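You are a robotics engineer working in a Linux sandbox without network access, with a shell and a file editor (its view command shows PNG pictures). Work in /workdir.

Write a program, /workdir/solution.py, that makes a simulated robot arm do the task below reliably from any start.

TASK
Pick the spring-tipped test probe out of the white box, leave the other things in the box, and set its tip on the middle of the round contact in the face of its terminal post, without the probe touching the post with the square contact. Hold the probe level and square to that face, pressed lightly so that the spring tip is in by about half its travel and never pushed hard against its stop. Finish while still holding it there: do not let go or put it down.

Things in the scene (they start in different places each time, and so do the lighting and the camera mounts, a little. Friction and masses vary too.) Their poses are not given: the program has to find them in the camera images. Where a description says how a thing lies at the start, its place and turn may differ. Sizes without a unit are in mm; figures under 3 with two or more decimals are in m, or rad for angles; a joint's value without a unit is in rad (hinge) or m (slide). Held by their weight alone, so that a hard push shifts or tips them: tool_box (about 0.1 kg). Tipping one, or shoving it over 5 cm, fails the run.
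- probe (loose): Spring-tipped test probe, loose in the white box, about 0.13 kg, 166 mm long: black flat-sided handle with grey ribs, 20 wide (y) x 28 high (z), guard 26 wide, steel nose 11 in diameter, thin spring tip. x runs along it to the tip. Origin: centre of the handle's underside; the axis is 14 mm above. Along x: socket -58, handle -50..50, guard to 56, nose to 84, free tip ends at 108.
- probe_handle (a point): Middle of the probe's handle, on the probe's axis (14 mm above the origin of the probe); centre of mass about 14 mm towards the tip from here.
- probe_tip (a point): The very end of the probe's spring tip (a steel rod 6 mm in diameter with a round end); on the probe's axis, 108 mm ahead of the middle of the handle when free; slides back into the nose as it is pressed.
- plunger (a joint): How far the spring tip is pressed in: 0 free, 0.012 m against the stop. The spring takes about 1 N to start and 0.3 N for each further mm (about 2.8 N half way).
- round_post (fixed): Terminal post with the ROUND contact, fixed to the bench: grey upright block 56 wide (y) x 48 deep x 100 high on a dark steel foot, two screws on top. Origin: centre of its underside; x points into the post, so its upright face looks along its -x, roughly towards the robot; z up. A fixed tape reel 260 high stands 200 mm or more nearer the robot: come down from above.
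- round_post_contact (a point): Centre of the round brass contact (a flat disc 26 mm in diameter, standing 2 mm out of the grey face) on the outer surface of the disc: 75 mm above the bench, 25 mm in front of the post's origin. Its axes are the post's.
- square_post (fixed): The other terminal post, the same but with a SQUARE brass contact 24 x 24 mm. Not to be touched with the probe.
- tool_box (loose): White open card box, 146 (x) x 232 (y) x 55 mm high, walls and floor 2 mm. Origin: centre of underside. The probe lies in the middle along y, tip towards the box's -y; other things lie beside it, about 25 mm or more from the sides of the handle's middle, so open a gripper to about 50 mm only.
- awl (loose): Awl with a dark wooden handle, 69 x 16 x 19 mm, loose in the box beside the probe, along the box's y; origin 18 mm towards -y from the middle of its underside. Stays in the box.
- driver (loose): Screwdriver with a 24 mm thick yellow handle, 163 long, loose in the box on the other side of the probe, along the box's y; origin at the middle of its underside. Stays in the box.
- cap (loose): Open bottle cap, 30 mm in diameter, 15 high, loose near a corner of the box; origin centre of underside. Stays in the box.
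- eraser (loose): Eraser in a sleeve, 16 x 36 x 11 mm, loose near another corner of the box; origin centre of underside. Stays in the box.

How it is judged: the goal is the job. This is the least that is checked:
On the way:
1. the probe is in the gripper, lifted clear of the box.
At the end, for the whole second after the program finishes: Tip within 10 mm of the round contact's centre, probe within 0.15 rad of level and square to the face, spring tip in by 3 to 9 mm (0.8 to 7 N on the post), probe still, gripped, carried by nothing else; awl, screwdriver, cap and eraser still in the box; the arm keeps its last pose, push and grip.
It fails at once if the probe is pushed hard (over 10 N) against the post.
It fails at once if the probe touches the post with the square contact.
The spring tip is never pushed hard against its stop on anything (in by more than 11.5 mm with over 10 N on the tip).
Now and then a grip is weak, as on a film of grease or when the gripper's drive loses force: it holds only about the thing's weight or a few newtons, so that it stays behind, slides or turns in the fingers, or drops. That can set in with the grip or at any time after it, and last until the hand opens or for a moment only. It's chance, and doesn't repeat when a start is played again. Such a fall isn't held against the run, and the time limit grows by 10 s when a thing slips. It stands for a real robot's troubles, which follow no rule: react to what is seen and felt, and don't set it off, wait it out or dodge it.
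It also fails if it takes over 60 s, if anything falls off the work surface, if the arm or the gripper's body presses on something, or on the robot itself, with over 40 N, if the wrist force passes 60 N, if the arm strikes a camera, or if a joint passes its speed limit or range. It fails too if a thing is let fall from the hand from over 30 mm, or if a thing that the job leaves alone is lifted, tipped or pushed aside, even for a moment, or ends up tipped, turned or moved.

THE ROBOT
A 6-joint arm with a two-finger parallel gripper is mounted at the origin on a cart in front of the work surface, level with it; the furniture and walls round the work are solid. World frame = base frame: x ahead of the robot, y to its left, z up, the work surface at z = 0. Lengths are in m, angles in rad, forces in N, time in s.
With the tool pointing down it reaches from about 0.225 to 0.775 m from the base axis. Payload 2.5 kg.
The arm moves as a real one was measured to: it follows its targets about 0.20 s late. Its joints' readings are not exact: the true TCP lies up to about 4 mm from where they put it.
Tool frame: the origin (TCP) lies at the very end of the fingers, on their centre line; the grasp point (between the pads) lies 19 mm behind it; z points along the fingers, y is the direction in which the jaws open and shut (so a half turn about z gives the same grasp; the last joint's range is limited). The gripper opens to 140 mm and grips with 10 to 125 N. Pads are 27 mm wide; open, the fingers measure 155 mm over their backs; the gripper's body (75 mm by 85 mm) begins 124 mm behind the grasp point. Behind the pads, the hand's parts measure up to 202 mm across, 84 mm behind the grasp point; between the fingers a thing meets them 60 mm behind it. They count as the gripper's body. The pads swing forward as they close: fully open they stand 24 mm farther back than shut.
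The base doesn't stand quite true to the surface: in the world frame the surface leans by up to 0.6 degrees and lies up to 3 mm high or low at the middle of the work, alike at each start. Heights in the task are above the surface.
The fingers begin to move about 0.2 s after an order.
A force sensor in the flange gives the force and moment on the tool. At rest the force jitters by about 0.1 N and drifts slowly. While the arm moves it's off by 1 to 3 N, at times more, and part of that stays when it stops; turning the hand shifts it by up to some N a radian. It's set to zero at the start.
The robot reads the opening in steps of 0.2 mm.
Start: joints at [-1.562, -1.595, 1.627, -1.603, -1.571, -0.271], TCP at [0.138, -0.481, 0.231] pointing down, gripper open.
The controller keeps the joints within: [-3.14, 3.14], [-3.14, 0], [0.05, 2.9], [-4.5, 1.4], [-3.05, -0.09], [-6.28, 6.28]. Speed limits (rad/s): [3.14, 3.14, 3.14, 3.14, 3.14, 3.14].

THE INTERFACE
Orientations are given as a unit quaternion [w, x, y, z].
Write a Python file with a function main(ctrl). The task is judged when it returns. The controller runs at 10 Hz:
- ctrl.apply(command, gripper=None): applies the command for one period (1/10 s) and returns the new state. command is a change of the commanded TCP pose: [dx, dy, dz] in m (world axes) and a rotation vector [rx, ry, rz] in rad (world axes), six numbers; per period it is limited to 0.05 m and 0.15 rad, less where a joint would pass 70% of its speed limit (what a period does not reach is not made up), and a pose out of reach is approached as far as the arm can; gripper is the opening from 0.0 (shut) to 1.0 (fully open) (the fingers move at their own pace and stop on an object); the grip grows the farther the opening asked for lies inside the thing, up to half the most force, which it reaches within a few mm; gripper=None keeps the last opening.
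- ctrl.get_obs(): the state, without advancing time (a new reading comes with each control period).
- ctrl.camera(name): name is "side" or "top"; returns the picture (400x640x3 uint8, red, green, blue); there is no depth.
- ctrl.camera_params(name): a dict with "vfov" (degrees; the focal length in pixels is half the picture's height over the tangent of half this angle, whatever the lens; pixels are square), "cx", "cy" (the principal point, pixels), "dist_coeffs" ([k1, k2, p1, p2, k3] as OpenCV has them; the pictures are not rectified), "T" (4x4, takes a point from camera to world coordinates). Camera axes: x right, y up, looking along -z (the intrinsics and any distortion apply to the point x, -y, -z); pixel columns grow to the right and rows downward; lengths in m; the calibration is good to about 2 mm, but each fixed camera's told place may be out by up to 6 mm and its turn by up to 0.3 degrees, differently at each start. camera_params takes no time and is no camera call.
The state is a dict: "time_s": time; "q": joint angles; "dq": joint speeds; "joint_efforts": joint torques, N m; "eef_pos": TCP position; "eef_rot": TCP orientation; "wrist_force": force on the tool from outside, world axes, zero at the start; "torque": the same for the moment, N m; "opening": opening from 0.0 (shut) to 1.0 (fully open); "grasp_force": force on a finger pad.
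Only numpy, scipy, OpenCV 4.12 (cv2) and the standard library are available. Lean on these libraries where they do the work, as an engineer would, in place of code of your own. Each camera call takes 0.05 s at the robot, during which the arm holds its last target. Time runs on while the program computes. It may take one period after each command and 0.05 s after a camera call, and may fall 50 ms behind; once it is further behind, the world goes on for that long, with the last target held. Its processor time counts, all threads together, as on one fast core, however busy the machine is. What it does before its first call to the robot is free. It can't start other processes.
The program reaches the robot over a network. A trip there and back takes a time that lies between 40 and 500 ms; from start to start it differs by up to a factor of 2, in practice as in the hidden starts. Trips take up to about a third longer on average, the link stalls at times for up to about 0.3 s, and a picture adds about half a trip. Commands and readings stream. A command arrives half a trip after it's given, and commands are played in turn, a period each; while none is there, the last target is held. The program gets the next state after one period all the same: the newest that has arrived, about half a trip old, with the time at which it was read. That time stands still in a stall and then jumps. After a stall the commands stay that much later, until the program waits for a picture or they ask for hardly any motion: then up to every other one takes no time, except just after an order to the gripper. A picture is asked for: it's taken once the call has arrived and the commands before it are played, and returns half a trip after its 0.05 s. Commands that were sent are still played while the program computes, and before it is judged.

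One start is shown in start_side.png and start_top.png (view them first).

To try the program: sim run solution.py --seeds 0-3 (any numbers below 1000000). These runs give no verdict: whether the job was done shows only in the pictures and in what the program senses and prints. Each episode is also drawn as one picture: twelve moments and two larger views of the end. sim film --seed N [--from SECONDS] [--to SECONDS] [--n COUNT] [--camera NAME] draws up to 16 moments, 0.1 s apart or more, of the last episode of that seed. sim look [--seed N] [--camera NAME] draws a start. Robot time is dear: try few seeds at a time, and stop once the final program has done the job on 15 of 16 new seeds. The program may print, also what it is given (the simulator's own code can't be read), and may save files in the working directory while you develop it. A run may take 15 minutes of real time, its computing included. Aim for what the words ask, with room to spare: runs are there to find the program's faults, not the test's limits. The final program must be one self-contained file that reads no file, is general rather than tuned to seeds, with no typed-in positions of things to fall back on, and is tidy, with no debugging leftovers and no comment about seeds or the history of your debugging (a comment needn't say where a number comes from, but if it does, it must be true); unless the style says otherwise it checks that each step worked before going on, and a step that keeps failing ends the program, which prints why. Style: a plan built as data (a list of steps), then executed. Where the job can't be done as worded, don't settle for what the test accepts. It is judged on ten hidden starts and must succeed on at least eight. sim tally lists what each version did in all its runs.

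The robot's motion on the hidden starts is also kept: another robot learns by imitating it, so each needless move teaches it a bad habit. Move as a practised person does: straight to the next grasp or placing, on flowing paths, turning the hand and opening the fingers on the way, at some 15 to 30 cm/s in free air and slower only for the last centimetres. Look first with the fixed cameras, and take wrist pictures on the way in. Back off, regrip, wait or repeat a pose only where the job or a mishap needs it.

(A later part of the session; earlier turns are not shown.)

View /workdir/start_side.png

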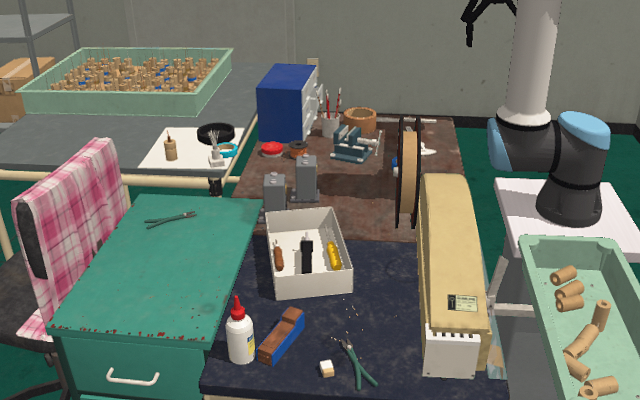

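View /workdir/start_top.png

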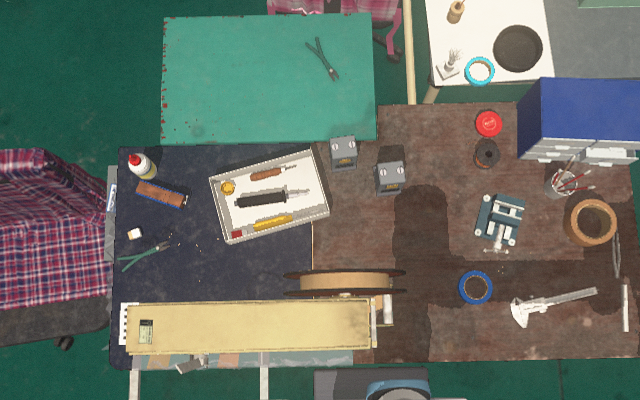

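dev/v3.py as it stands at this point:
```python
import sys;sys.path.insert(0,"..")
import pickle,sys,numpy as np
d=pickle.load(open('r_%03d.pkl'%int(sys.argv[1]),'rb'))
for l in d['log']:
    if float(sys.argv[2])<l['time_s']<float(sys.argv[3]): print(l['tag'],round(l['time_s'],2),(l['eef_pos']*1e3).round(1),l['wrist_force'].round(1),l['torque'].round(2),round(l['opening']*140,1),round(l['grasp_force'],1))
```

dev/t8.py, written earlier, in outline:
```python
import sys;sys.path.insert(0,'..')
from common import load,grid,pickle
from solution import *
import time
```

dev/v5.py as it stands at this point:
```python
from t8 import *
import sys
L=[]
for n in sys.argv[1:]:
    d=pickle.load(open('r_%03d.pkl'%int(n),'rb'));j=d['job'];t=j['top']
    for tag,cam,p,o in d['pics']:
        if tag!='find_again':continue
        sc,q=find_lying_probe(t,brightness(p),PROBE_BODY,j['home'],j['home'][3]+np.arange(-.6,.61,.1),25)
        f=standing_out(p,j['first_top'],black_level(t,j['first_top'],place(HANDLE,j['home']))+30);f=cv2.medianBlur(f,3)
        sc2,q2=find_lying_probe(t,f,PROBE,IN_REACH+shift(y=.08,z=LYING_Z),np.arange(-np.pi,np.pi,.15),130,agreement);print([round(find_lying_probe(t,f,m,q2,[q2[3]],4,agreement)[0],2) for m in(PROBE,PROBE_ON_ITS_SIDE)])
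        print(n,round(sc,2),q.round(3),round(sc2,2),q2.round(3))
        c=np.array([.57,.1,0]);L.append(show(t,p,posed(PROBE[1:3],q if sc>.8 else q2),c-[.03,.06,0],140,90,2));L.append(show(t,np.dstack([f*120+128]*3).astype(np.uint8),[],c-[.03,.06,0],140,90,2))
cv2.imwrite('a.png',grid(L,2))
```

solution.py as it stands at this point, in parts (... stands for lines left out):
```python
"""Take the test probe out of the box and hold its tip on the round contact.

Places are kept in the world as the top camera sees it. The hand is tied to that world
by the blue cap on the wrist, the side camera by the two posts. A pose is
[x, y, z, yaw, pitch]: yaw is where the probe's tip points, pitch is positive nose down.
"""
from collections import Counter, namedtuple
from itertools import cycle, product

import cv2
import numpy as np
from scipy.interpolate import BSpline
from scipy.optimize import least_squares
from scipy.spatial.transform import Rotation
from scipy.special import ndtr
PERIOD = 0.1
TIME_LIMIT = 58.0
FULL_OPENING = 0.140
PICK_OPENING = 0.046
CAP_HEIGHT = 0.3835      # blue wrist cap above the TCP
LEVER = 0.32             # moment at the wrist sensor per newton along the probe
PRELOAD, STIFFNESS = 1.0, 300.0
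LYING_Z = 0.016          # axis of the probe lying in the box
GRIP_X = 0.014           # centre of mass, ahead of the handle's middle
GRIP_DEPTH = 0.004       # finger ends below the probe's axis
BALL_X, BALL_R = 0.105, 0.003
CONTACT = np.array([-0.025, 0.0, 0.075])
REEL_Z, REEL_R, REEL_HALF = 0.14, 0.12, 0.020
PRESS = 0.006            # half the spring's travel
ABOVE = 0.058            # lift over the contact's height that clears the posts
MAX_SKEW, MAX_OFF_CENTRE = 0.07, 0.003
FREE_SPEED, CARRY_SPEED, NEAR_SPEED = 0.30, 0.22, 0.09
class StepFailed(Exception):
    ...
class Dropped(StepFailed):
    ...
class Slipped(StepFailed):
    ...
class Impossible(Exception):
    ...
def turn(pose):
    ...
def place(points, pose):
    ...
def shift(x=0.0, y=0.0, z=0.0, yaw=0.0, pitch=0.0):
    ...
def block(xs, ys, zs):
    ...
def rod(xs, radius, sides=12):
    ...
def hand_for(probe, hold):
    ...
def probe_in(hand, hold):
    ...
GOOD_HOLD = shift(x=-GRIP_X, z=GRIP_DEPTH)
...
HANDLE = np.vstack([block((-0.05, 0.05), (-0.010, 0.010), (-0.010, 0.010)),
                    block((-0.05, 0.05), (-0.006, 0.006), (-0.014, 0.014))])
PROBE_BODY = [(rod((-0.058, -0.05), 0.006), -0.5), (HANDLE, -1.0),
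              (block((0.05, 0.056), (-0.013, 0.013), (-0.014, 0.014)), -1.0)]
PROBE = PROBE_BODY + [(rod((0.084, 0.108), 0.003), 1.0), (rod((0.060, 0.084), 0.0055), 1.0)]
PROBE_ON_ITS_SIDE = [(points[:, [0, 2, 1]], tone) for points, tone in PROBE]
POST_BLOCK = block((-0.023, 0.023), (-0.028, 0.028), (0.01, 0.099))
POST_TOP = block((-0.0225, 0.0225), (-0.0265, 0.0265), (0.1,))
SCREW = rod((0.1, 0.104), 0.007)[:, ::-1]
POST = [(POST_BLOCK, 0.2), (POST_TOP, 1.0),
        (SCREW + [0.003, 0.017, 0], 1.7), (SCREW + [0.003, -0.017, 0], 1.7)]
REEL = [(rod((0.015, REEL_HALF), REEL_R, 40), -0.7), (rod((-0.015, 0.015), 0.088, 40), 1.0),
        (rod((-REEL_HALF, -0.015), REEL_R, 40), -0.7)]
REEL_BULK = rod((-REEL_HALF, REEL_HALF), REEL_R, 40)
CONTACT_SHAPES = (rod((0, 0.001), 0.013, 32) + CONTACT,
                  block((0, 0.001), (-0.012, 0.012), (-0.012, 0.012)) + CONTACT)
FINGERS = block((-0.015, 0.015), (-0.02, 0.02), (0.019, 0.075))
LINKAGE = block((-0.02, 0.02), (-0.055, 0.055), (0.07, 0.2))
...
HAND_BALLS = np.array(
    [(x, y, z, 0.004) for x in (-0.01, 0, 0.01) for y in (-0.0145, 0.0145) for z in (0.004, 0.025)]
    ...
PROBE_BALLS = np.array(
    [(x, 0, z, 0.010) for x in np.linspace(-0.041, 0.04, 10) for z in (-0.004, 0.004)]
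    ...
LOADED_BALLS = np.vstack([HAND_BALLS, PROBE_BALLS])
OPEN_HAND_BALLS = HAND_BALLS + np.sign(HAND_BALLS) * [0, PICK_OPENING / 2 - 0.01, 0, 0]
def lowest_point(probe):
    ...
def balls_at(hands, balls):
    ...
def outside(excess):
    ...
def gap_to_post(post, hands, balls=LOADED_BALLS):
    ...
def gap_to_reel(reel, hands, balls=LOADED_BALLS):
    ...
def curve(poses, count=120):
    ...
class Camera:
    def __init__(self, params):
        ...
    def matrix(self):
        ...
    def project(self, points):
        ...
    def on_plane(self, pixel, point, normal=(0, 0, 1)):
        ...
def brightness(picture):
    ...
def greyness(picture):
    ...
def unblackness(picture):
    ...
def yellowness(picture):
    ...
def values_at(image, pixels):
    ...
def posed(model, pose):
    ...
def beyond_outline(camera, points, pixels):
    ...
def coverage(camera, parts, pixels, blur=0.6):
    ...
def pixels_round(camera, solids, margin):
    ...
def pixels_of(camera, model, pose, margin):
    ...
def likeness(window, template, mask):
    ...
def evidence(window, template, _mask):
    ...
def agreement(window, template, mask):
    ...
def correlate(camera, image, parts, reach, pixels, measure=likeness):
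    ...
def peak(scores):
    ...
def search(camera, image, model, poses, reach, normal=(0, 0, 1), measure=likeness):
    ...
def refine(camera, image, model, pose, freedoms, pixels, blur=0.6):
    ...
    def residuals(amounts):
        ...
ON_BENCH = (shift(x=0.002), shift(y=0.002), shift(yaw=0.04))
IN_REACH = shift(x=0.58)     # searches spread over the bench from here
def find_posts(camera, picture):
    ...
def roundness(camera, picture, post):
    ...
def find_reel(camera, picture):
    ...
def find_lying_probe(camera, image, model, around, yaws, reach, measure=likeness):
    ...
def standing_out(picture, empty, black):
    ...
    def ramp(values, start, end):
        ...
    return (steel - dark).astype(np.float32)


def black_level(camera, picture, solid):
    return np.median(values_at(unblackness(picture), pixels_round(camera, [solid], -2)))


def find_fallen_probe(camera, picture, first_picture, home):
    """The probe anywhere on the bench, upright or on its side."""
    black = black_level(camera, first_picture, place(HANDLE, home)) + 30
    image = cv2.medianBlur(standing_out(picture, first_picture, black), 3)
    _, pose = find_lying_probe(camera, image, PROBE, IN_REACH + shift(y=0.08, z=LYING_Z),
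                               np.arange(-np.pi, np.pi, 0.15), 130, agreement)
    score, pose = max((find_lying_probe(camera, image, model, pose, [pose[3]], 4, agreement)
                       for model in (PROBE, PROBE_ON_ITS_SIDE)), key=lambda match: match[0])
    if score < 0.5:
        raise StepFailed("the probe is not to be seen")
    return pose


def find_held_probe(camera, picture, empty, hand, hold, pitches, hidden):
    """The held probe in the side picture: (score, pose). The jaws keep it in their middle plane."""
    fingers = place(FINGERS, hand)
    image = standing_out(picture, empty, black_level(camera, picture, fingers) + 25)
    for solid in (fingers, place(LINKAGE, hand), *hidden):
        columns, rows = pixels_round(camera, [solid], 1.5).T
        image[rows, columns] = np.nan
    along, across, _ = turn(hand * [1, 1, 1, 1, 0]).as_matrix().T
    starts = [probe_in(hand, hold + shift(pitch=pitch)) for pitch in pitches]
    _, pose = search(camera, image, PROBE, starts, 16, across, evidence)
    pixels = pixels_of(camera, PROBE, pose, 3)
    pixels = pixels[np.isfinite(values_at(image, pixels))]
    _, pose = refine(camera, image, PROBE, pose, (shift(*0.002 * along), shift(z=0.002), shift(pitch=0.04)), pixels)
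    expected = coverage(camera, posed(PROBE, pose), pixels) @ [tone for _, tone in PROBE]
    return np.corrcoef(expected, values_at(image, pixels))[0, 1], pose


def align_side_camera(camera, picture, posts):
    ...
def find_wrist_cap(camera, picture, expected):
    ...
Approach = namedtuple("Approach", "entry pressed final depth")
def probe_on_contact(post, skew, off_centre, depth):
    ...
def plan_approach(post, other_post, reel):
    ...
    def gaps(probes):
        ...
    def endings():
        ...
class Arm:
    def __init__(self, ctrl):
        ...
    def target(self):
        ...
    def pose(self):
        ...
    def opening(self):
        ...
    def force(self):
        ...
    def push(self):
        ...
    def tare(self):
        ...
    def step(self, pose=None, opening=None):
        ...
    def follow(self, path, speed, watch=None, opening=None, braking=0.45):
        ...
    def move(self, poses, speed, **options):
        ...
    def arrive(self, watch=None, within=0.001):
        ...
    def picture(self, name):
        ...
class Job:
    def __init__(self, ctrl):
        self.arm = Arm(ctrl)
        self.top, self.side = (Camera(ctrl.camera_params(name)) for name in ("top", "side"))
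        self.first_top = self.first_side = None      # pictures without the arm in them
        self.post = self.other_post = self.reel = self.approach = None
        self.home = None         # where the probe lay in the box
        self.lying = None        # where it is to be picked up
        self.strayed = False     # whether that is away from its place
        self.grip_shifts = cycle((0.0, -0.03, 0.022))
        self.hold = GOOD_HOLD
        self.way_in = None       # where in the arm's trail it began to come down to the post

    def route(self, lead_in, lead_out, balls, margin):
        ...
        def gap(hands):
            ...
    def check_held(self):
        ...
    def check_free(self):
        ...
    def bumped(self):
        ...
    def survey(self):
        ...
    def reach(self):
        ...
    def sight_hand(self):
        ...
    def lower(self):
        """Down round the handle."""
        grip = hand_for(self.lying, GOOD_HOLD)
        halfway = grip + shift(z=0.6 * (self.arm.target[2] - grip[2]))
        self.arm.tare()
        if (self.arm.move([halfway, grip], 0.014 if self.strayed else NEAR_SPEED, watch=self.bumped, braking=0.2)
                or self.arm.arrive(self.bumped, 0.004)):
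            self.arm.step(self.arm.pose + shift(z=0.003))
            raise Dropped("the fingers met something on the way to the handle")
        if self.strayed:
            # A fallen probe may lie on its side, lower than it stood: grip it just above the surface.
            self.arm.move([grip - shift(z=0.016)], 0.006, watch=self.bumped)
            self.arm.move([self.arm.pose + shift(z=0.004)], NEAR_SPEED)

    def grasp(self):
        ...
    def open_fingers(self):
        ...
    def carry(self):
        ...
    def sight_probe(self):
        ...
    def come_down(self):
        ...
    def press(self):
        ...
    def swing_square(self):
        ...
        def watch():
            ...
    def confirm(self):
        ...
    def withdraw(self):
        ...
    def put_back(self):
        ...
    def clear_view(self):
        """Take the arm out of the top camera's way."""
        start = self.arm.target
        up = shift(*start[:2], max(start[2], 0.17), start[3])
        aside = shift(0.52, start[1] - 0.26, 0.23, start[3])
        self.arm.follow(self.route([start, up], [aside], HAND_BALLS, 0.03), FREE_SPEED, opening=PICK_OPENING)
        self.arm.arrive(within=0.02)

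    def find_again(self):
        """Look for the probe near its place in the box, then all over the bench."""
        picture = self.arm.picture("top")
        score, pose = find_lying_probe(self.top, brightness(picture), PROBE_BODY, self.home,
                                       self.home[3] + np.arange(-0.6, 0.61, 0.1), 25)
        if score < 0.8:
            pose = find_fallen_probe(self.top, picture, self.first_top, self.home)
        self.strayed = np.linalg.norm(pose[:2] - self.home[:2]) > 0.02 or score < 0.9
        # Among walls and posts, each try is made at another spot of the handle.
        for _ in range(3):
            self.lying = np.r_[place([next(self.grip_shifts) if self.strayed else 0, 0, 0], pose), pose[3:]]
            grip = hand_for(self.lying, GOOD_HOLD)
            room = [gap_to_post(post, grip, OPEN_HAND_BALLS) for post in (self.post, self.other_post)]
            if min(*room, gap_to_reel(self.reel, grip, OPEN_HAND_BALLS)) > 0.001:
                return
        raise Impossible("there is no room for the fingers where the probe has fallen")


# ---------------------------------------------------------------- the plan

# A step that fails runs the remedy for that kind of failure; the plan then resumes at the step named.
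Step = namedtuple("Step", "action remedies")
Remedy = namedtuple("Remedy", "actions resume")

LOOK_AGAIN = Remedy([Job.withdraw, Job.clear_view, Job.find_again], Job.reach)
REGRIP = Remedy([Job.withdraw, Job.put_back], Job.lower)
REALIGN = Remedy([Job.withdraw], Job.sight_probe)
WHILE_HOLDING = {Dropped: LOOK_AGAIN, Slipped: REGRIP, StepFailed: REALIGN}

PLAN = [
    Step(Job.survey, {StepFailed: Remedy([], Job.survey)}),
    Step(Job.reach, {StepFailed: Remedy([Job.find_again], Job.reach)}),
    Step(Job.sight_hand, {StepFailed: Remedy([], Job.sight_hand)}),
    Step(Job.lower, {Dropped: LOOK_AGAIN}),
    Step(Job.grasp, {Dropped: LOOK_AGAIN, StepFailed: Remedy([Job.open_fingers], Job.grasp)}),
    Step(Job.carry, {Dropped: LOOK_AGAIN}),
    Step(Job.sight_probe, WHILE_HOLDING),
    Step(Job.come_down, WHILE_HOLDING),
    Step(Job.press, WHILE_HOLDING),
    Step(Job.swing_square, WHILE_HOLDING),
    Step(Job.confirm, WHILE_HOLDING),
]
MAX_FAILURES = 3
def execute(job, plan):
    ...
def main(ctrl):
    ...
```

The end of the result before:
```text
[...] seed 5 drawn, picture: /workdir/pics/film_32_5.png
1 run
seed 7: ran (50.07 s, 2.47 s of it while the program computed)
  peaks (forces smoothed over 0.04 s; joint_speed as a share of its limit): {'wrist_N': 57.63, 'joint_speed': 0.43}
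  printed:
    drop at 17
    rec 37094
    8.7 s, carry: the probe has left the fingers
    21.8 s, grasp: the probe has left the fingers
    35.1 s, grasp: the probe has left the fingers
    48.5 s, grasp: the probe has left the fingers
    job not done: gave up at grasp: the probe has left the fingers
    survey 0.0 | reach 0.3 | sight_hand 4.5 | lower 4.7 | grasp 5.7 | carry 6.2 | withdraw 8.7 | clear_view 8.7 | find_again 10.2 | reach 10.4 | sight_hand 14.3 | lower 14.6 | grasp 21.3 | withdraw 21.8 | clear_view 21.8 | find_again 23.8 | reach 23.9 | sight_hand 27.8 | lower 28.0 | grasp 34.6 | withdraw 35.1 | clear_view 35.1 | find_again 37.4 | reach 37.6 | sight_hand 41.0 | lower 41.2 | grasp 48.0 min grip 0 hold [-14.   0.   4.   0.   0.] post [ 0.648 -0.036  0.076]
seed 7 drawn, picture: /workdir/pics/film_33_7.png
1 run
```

```bash
cd /workdir/dev; python3 v5.py 967726 37094; python3 v3.py 37094 18.5 22
```

View /workdir/dev/a.png

```text
[0.56, 0.6]
967726 0.33 [ 0.661  0.253  0.016 -1.492  0.   ] 0.56 [ 0.483 -0.071  0.016  1.318  0.   ]
[0.49, 0.49]
967726 0.33 [ 0.661  0.253  0.016 -1.487  0.   ] 0.51 [ 0.467 -0.13   0.016  1.201  0.   ]
[0.52, 0.54]
967726 0.33 [ 0.661  0.254  0.016 -1.495  0.   ] 0.5 [ 0.559 -0.166  0.016 -0.4    0.   ]
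[0.53, 0.54]
967726 0.33 [ 0.662  0.254  0.016 -1.491  0.   ] 0.52 [ 0.294 -0.135  0.016 -0.911  0.   ]
[0.43, 0.56]
37094 0.3 [ 0.619  0.14   0.016 -1.539  0.   ] 0.49 [ 0.491 -0.166  0.016  2.527  0.   ]
[0.49, 0.6]
37094 0.3 [ 0.618  0.14   0.016 -1.523  0.   ] 0.29 [ 0.268 -0.027  0.016  0.93   0.   ]
[0.45, 0.56]
37094 0.3 [ 0.618  0.14   0.016 -1.522  0.   ] 0.5 [ 0.487 -0.167  0.016  2.53   0.   ]
lower 18.56 [ 474.5 -160.5   12.6] [-4.  -4.5  0.2] [-0.09  0.08  0.05] 46.0 0.0
lower 18.67 [ 474.5 -160.5   11.8] [-3.7 -4.7  0.2] [-0.09  0.09  0.05] 46.0 0.0
lower 18.77 [ 474.5 -160.5   11.2] [-3.7 -4.5  0.1] [-0.09  0.08  0.05] 46.0 0.0
lower 18.86 [ 474.5 -160.5   10.7] [-3.8 -4.5  0.4] [-0.1   0.08  0.05] 46.0 0.0
lower 18.97 [ 474.5 -160.5   10. ] [-3.8 -5.   0.2] [-0.09  0.08  0.05] 46.0 0.0
lower 19.07 [ 474.5 -160.5    9.4] [-3.7 -4.7  0. ] [-0.1   0.08  0.06] 46.0 0.0
lower 19.16 [ 474.5 -160.5    8.9] [-3.6 -4.8  0.2] [-0.1   0.08  0.06] 46.0 0.0
lower 19.26 [ 474.5 -160.5    8.3] [-3.7 -4.7  0.2] [-0.09  0.08  0.05] 46.0 0.0
lower 19.37 [ 474.5 -160.5    7.6] [-3.6 -4.3  0.1] [-0.09  0.09  0.06] 46.0 0.0
lower 19.47 [ 474.4 -160.5    7. ] [-3.7 -4.4  0. ] [-0.08  0.07  0.05] 46.0 0.0
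lower 19.56 [ 474.5 -160.5    6.5] [-3.8 -4.2  0.3] [-0.08  0.07  0.05] 46.0 0.0
lower 19.66 [ 474.5 -160.5    5.9] [-4.1 -4.5  0. ] [-0.08  0.08  0.05] 46.0 0.0
lower 19.76 [ 474.5 -160.5    5.3] [-3.8 -4.5  0.1] [-0.09  0.08  0.06] 46.0 0.0
lower 19.86 [ 474.5 -160.5    4.6] [-3.6 -4.4 -0.3] [-0.08  0.07  0.05] 46.0 0.0
lower 19.96 [ 474.5 -160.5    4.1] [-4.2 -4.5 -0. ] [-0.09  0.08  0.05] 46.0 0.0
lower 20.07 [ 474.5 -160.5    3.4] [-3.6 -4.5  0.2] [-0.09  0.09  0.05] 46.0 0.0
lower 20.17 [ 474.5 -160.5    2.8] [-3.7 -4.4  0.4] [-0.09  0.08  0.05] 46.0 0.0
lower 20.27 [ 474.5 -160.5    2.2] [-3.6 -4.2  0.4] [-0.09  0.08  0.05] 46.0 0.0
lower 20.37 [ 474.5 -160.5    1.6] [-3.4 -4.3  0.2] [-0.1   0.08  0.04] 46.0 0.0
lower 20.47 [ 474.5 -160.5    1.1] [-3.7 -4.3  0.4] [-0.09  0.08  0.06] 46.0 0.0
lower 20.57 [ 474.5 -160.5    0.5] [-4.  -4.7  0.5] [-0.08  0.09  0.05] 46.0 0.0
lower 20.66 [ 4.745e+02 -1.605e+02 -1.000e-01] [-3.9 -4.5  0.2] [-0.09  0.09  0.05] 46.0 0.0
lower 20.76 [ 474.5 -160.5   -0.7] [-3.9 -4.7  0.3] [-0.09  0.09  0.07] 46.0 0.0
lower 20.87 [ 474.5 -160.5   -1.3] [-3.7 -4.5  0.4] [-0.09  0.09  0.05] 46.0 0.0
lower 20.95 [ 474.5 -160.5   -1.8] [-3.7 -4.4  0.4] [-0.09  0.08  0.05] 46.0 0.0
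lower 21.07 [ 474.5 -160.5   -2.4] [-8.4 -2.2 12.6] [1.01 1.5  0.18] 46.0 6.1
lower 21.17 [ 474.7 -160.5   -2.5] [-13.5   0.4  24.6] [2.1  3.04 0.32] 46.0 12.0
lower 21.26 [ 474.6 -160.5   -2.4] [-12.2  -0.8  18.8] [1.62 2.69 0.27] 46.0 9.2
grasp 21.36 [ 474.5 -160.5   -1.3] [-3.9 -4.4  0.1] [-0.1   0.09  0.06] 46.0 0.0
grasp 21.46 [ 4.745e+02 -1.605e+02  3.000e-01] [-3.9 -4.5  0.4] [-0.08  0.08  0.05] 46.0 0.0
grasp 21.57 [ 474.6 -160.5    1.2] [-3.7 -4.5 -0.1] [-0.09  0.08  0.04] 45.2 0.0
grasp 21.67 [ 474.5 -160.5    1.5] [-3.6 -4.5 -0.1] [-0.08  0.07  0.05] 21.5 0.0
grasp 21.75 [ 474.5 -160.5    1.6] [-3.8 -4.5 -0. ] [-0.09  0.08  0.05] 1.6 0.0
clear_view 21.86 [ 474.5 -160.5    1.6] [-3.6 -4.5 -0.1] [-0.09  0.07  0.05] 0.0 0.0
clear_view 21.96 [ 474.4 -160.4    1.9] [-3.8 -4.5 -0.7] [-0.09  0.07  0.05] 0.0 0.0
```

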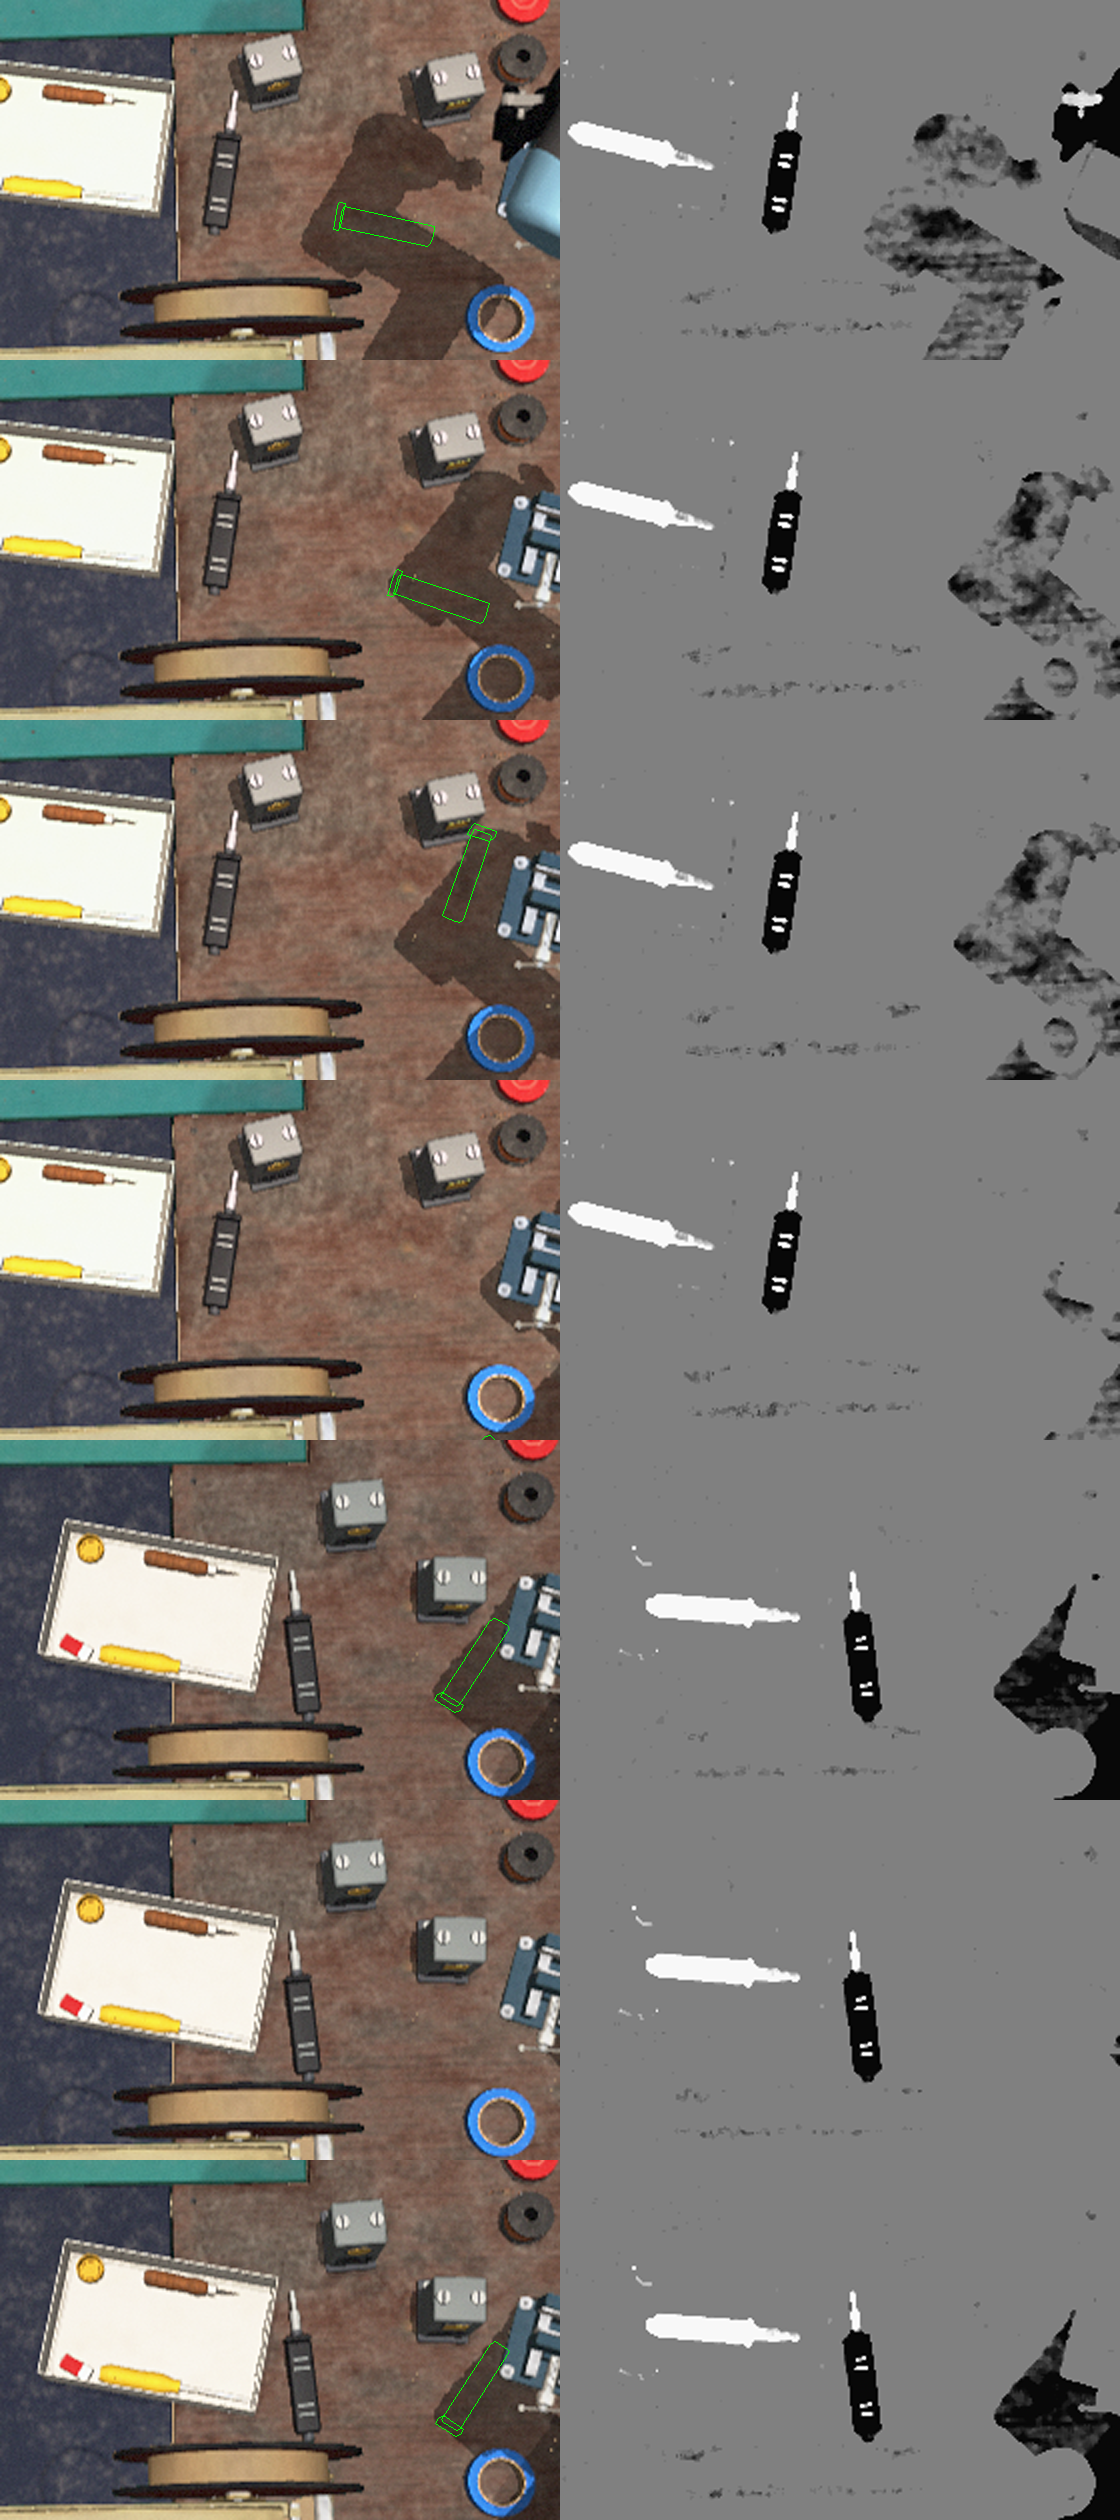

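```bash
cd /workdir; python3 - <<'E'
s=open('solution.py').read()
def rep(a,b,n=1):
    global s
    assert s.count(a)>=1,a
    s=s.replace(a,b)
def between(a,b,new):
    global s
    i=s.index(a);j=s.index(b,i) if b else len(s);s=s[:i]+new+s[j:]
between("def find_fallen_probe","def find_held_probe",'''def find_fallen_probe(camera, picture, first_picture, home):
    """The probe anywhere on the bench, upright or on its side."""
    image = standing_out(picture, first_picture, black_level(camera, first_picture, place(HANDLE, home)) + 20)
    without_ribs = cv2.morphologyEx(np.minimum(image, 0), cv2.MORPH_OPEN, np.ones((5, 5)))
    image = np.where(without_ribs < -0.9, -1, image)
    score, pose = max((find_lying_probe(camera, image, model, IN_REACH + shift(y=0.08, z=LYING_Z),
                                        np.arange(-np.pi, np.pi, 0.15), 130, agreement)
                       for model in (PROBE, PROBE_ON_ITS_SIDE)), key=lambda match: match[0])
    if score < 0.62:
        raise StepFailed("the probe is not to be seen")
    return pose


def clutter(camera, picture, grip):
    """How uneven the top picture is where the open fingers would come down."""
    fingers = [place(block((-0.015, 0.015), (side * 0.023, side * 0.033), (-0.01, 0.045)), grip) for side in (-1, 1)]
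    return max(values_at(brightness(picture), pixels_round(camera, [finger], 0)).std() for finger in fingers)


''')
between("        self.strayed = np.linalg","\n\n# ---------------------------------------------------------------- the plan",'''        self.strayed = score < 0.8 or np.linalg.norm(pose[:2] - self.home[:2]) > 0.02
        self.lying = self.spot_to_grip(picture, pose) if self.strayed else pose

    def spot_to_grip(self, picture, probe):
        """Slide the grip along a fallen probe's handle to where the fingers have the most room."""
        spots = []
        for slide in (0, -0.015, -0.03, -0.045, 0.018):
            spot = np.r_[place([slide, 0, 0], probe), probe[3:]]
            grip = hand_for(spot, GOOD_HOLD)
            room = [gap_to_post(post, grip, OPEN_HAND_BALLS) for post in (self.post, self.other_post)]
            if min(*room, gap_to_reel(self.reel, grip, OPEN_HAND_BALLS)) > 0.001:
                tried = sum(np.linalg.norm(spot[:2] - other[:2]) < 0.008 for other in self.bumped_at)
                spots.append((tried + clutter(self.top, picture, grip) + 3 * abs(slide), spot))
        if not spots:
            raise Impossible("there is no room for the fingers where the probe has fallen")
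        return min(spots, key=lambda spot: spot[0])[1]
''')
rep("        self.grip_shifts = cycle((0.0, -0.03, 0.022))\n","        self.bumped_at = []      # spots where the fingers could not get down\n");rep("cycle, product","product")
rep('''            raise Dropped("the fingers met''','''            self.bumped_at.append(self.lying)
            raise Dropped("the fingers met''')
rep("0.014 if self.strayed","0.01 if self.strayed")
between("        if self.strayed:\n            # A fallen","    def grasp",'''        # A fallen probe may lie on its side, lower than it stood.
        if self.strayed and self.arm.move([grip - shift(z=0.008)], 0.005, watch=self.bumped):
            self.arm.step(self.arm.pose + shift(z=0.004))

''')
open('solution.py','w').write(s)
E
cd dev; cat > v5.py <<'E'
from t8 import *
import sys,solution
L=[]
for n in sys.argv[1:]:
    d=pickle.load(open('r_%03d.pkl'%int(n),'rb'));j=d['job'];t=j['top'];J=Job.__new__(Job);J.__dict__.update(j);J.bumped_at=[]
    for tag,cam,p,o in [x for x in d['pics'] if x[0]=='find_again'][:2]:
        sc,q=find_lying_probe(t,brightness(p),PROBE_BODY,j['home'],j['home'][3]+np.arange(-.6,.61,.1),25)
        R=[];f0=solution.find_lying_probe
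        solution.find_lying_probe=lambda *a:(R.append(f0(*a)),R[-1])[1]
        t0=time.process_time()
        try: q2=q if sc>.8 else find_fallen_probe(t,p,j['first_top'],j['home']);sp=J.spot_to_grip(p,q2)
        except Exception as e: print(e);q2=sp=q
        solution.find_lying_probe=f0
        print(n,round(sc,2),[round(r[0],2) for r in R],q2.round(3),np.linalg.norm(sp-q2).round(3),round(time.process_time()-t0,1))
        g=hand_for(sp,GOOD_HOLD);F=[(place(block((-.0135,.0135),(s*.023,s*.031),(0,)),g),0) for s in(-1,1)]
        L.append(show(t,p,posed(PROBE[1:3],q2)+F,q2[:3],70,60,3))
cv2.imwrite('a.png',grid(L,4))
E
python3 v5.py 967726 37094 28328 28863
cat > t11.py <<'E'
from t8 import *
S=[find_lying_probe(Camera(d['top_p']),brightness(d['top'][0]),PROBE_BODY,IN_REACH+shift(y=.23,z=LYING_Z),np.arange(-2.3,-.8,.12),80)[0] for d in D];print(np.sort(S).round(2))
E
python3 t11.py
```

View /workdir/dev/a.png

```text
967726 0.33 [0.53, 0.75] [ 0.54   0.109  0.016 -0.195  0.   ] 0.0 1.4
967726 0.33 [0.53, 0.75] [ 0.54   0.109  0.016 -0.195  0.   ] 0.0 1.5
37094 0.3 [0.47, 0.7] [ 0.492  0.021  0.016 -3.051  0.   ] 0.0 1.6
37094 0.3 [0.47, 0.72] [ 0.492  0.021  0.016 -3.05   0.   ] 0.0 1.5
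28328 0.27 [0.73, 0.74] [ 0.485 -0.053  0.016 -0.222  0.   ] 0.0 1.5
28328 0.27 [0.76, 0.74] [ 0.485 -0.054  0.016 -0.218  0.   ] 0.0 1.7
28863 0.29 [0.86, 0.79] [ 0.593 -0.017  0.016 -0.311  0.   ] 0.045 1.7
28863 0.29 [0.87, 0.79] [ 0.593 -0.017  0.016 -0.311  0.   ] 0.045 1.6
[0.81 0.84 0.84 0.85 0.85 0.85 0.85 0.86 0.86 0.86 0.86 0.87 0.87 0.87
 0.87 0.87 0.88 0.88 0.88 0.88 0.89 0.89 0.89 0.89 0.89 0.89 0.89 0.89
 0.89 0.89 0.89 0.9  0.9  0.9  0.9  0.9  0.9  0.9  0.9  0.9  0.91 0.91
 0.91 0.91 0.91 0.91 0.91 0.91 0.91 0.92 0.92 0.92 0.92 0.92 0.92 0.92
 0.92 0.93 0.93 0.93 0.93 0.93 0.94 0.94 0.94 0.94 0.94 0.94 0.95 0.95
 0.95 0.96]
```

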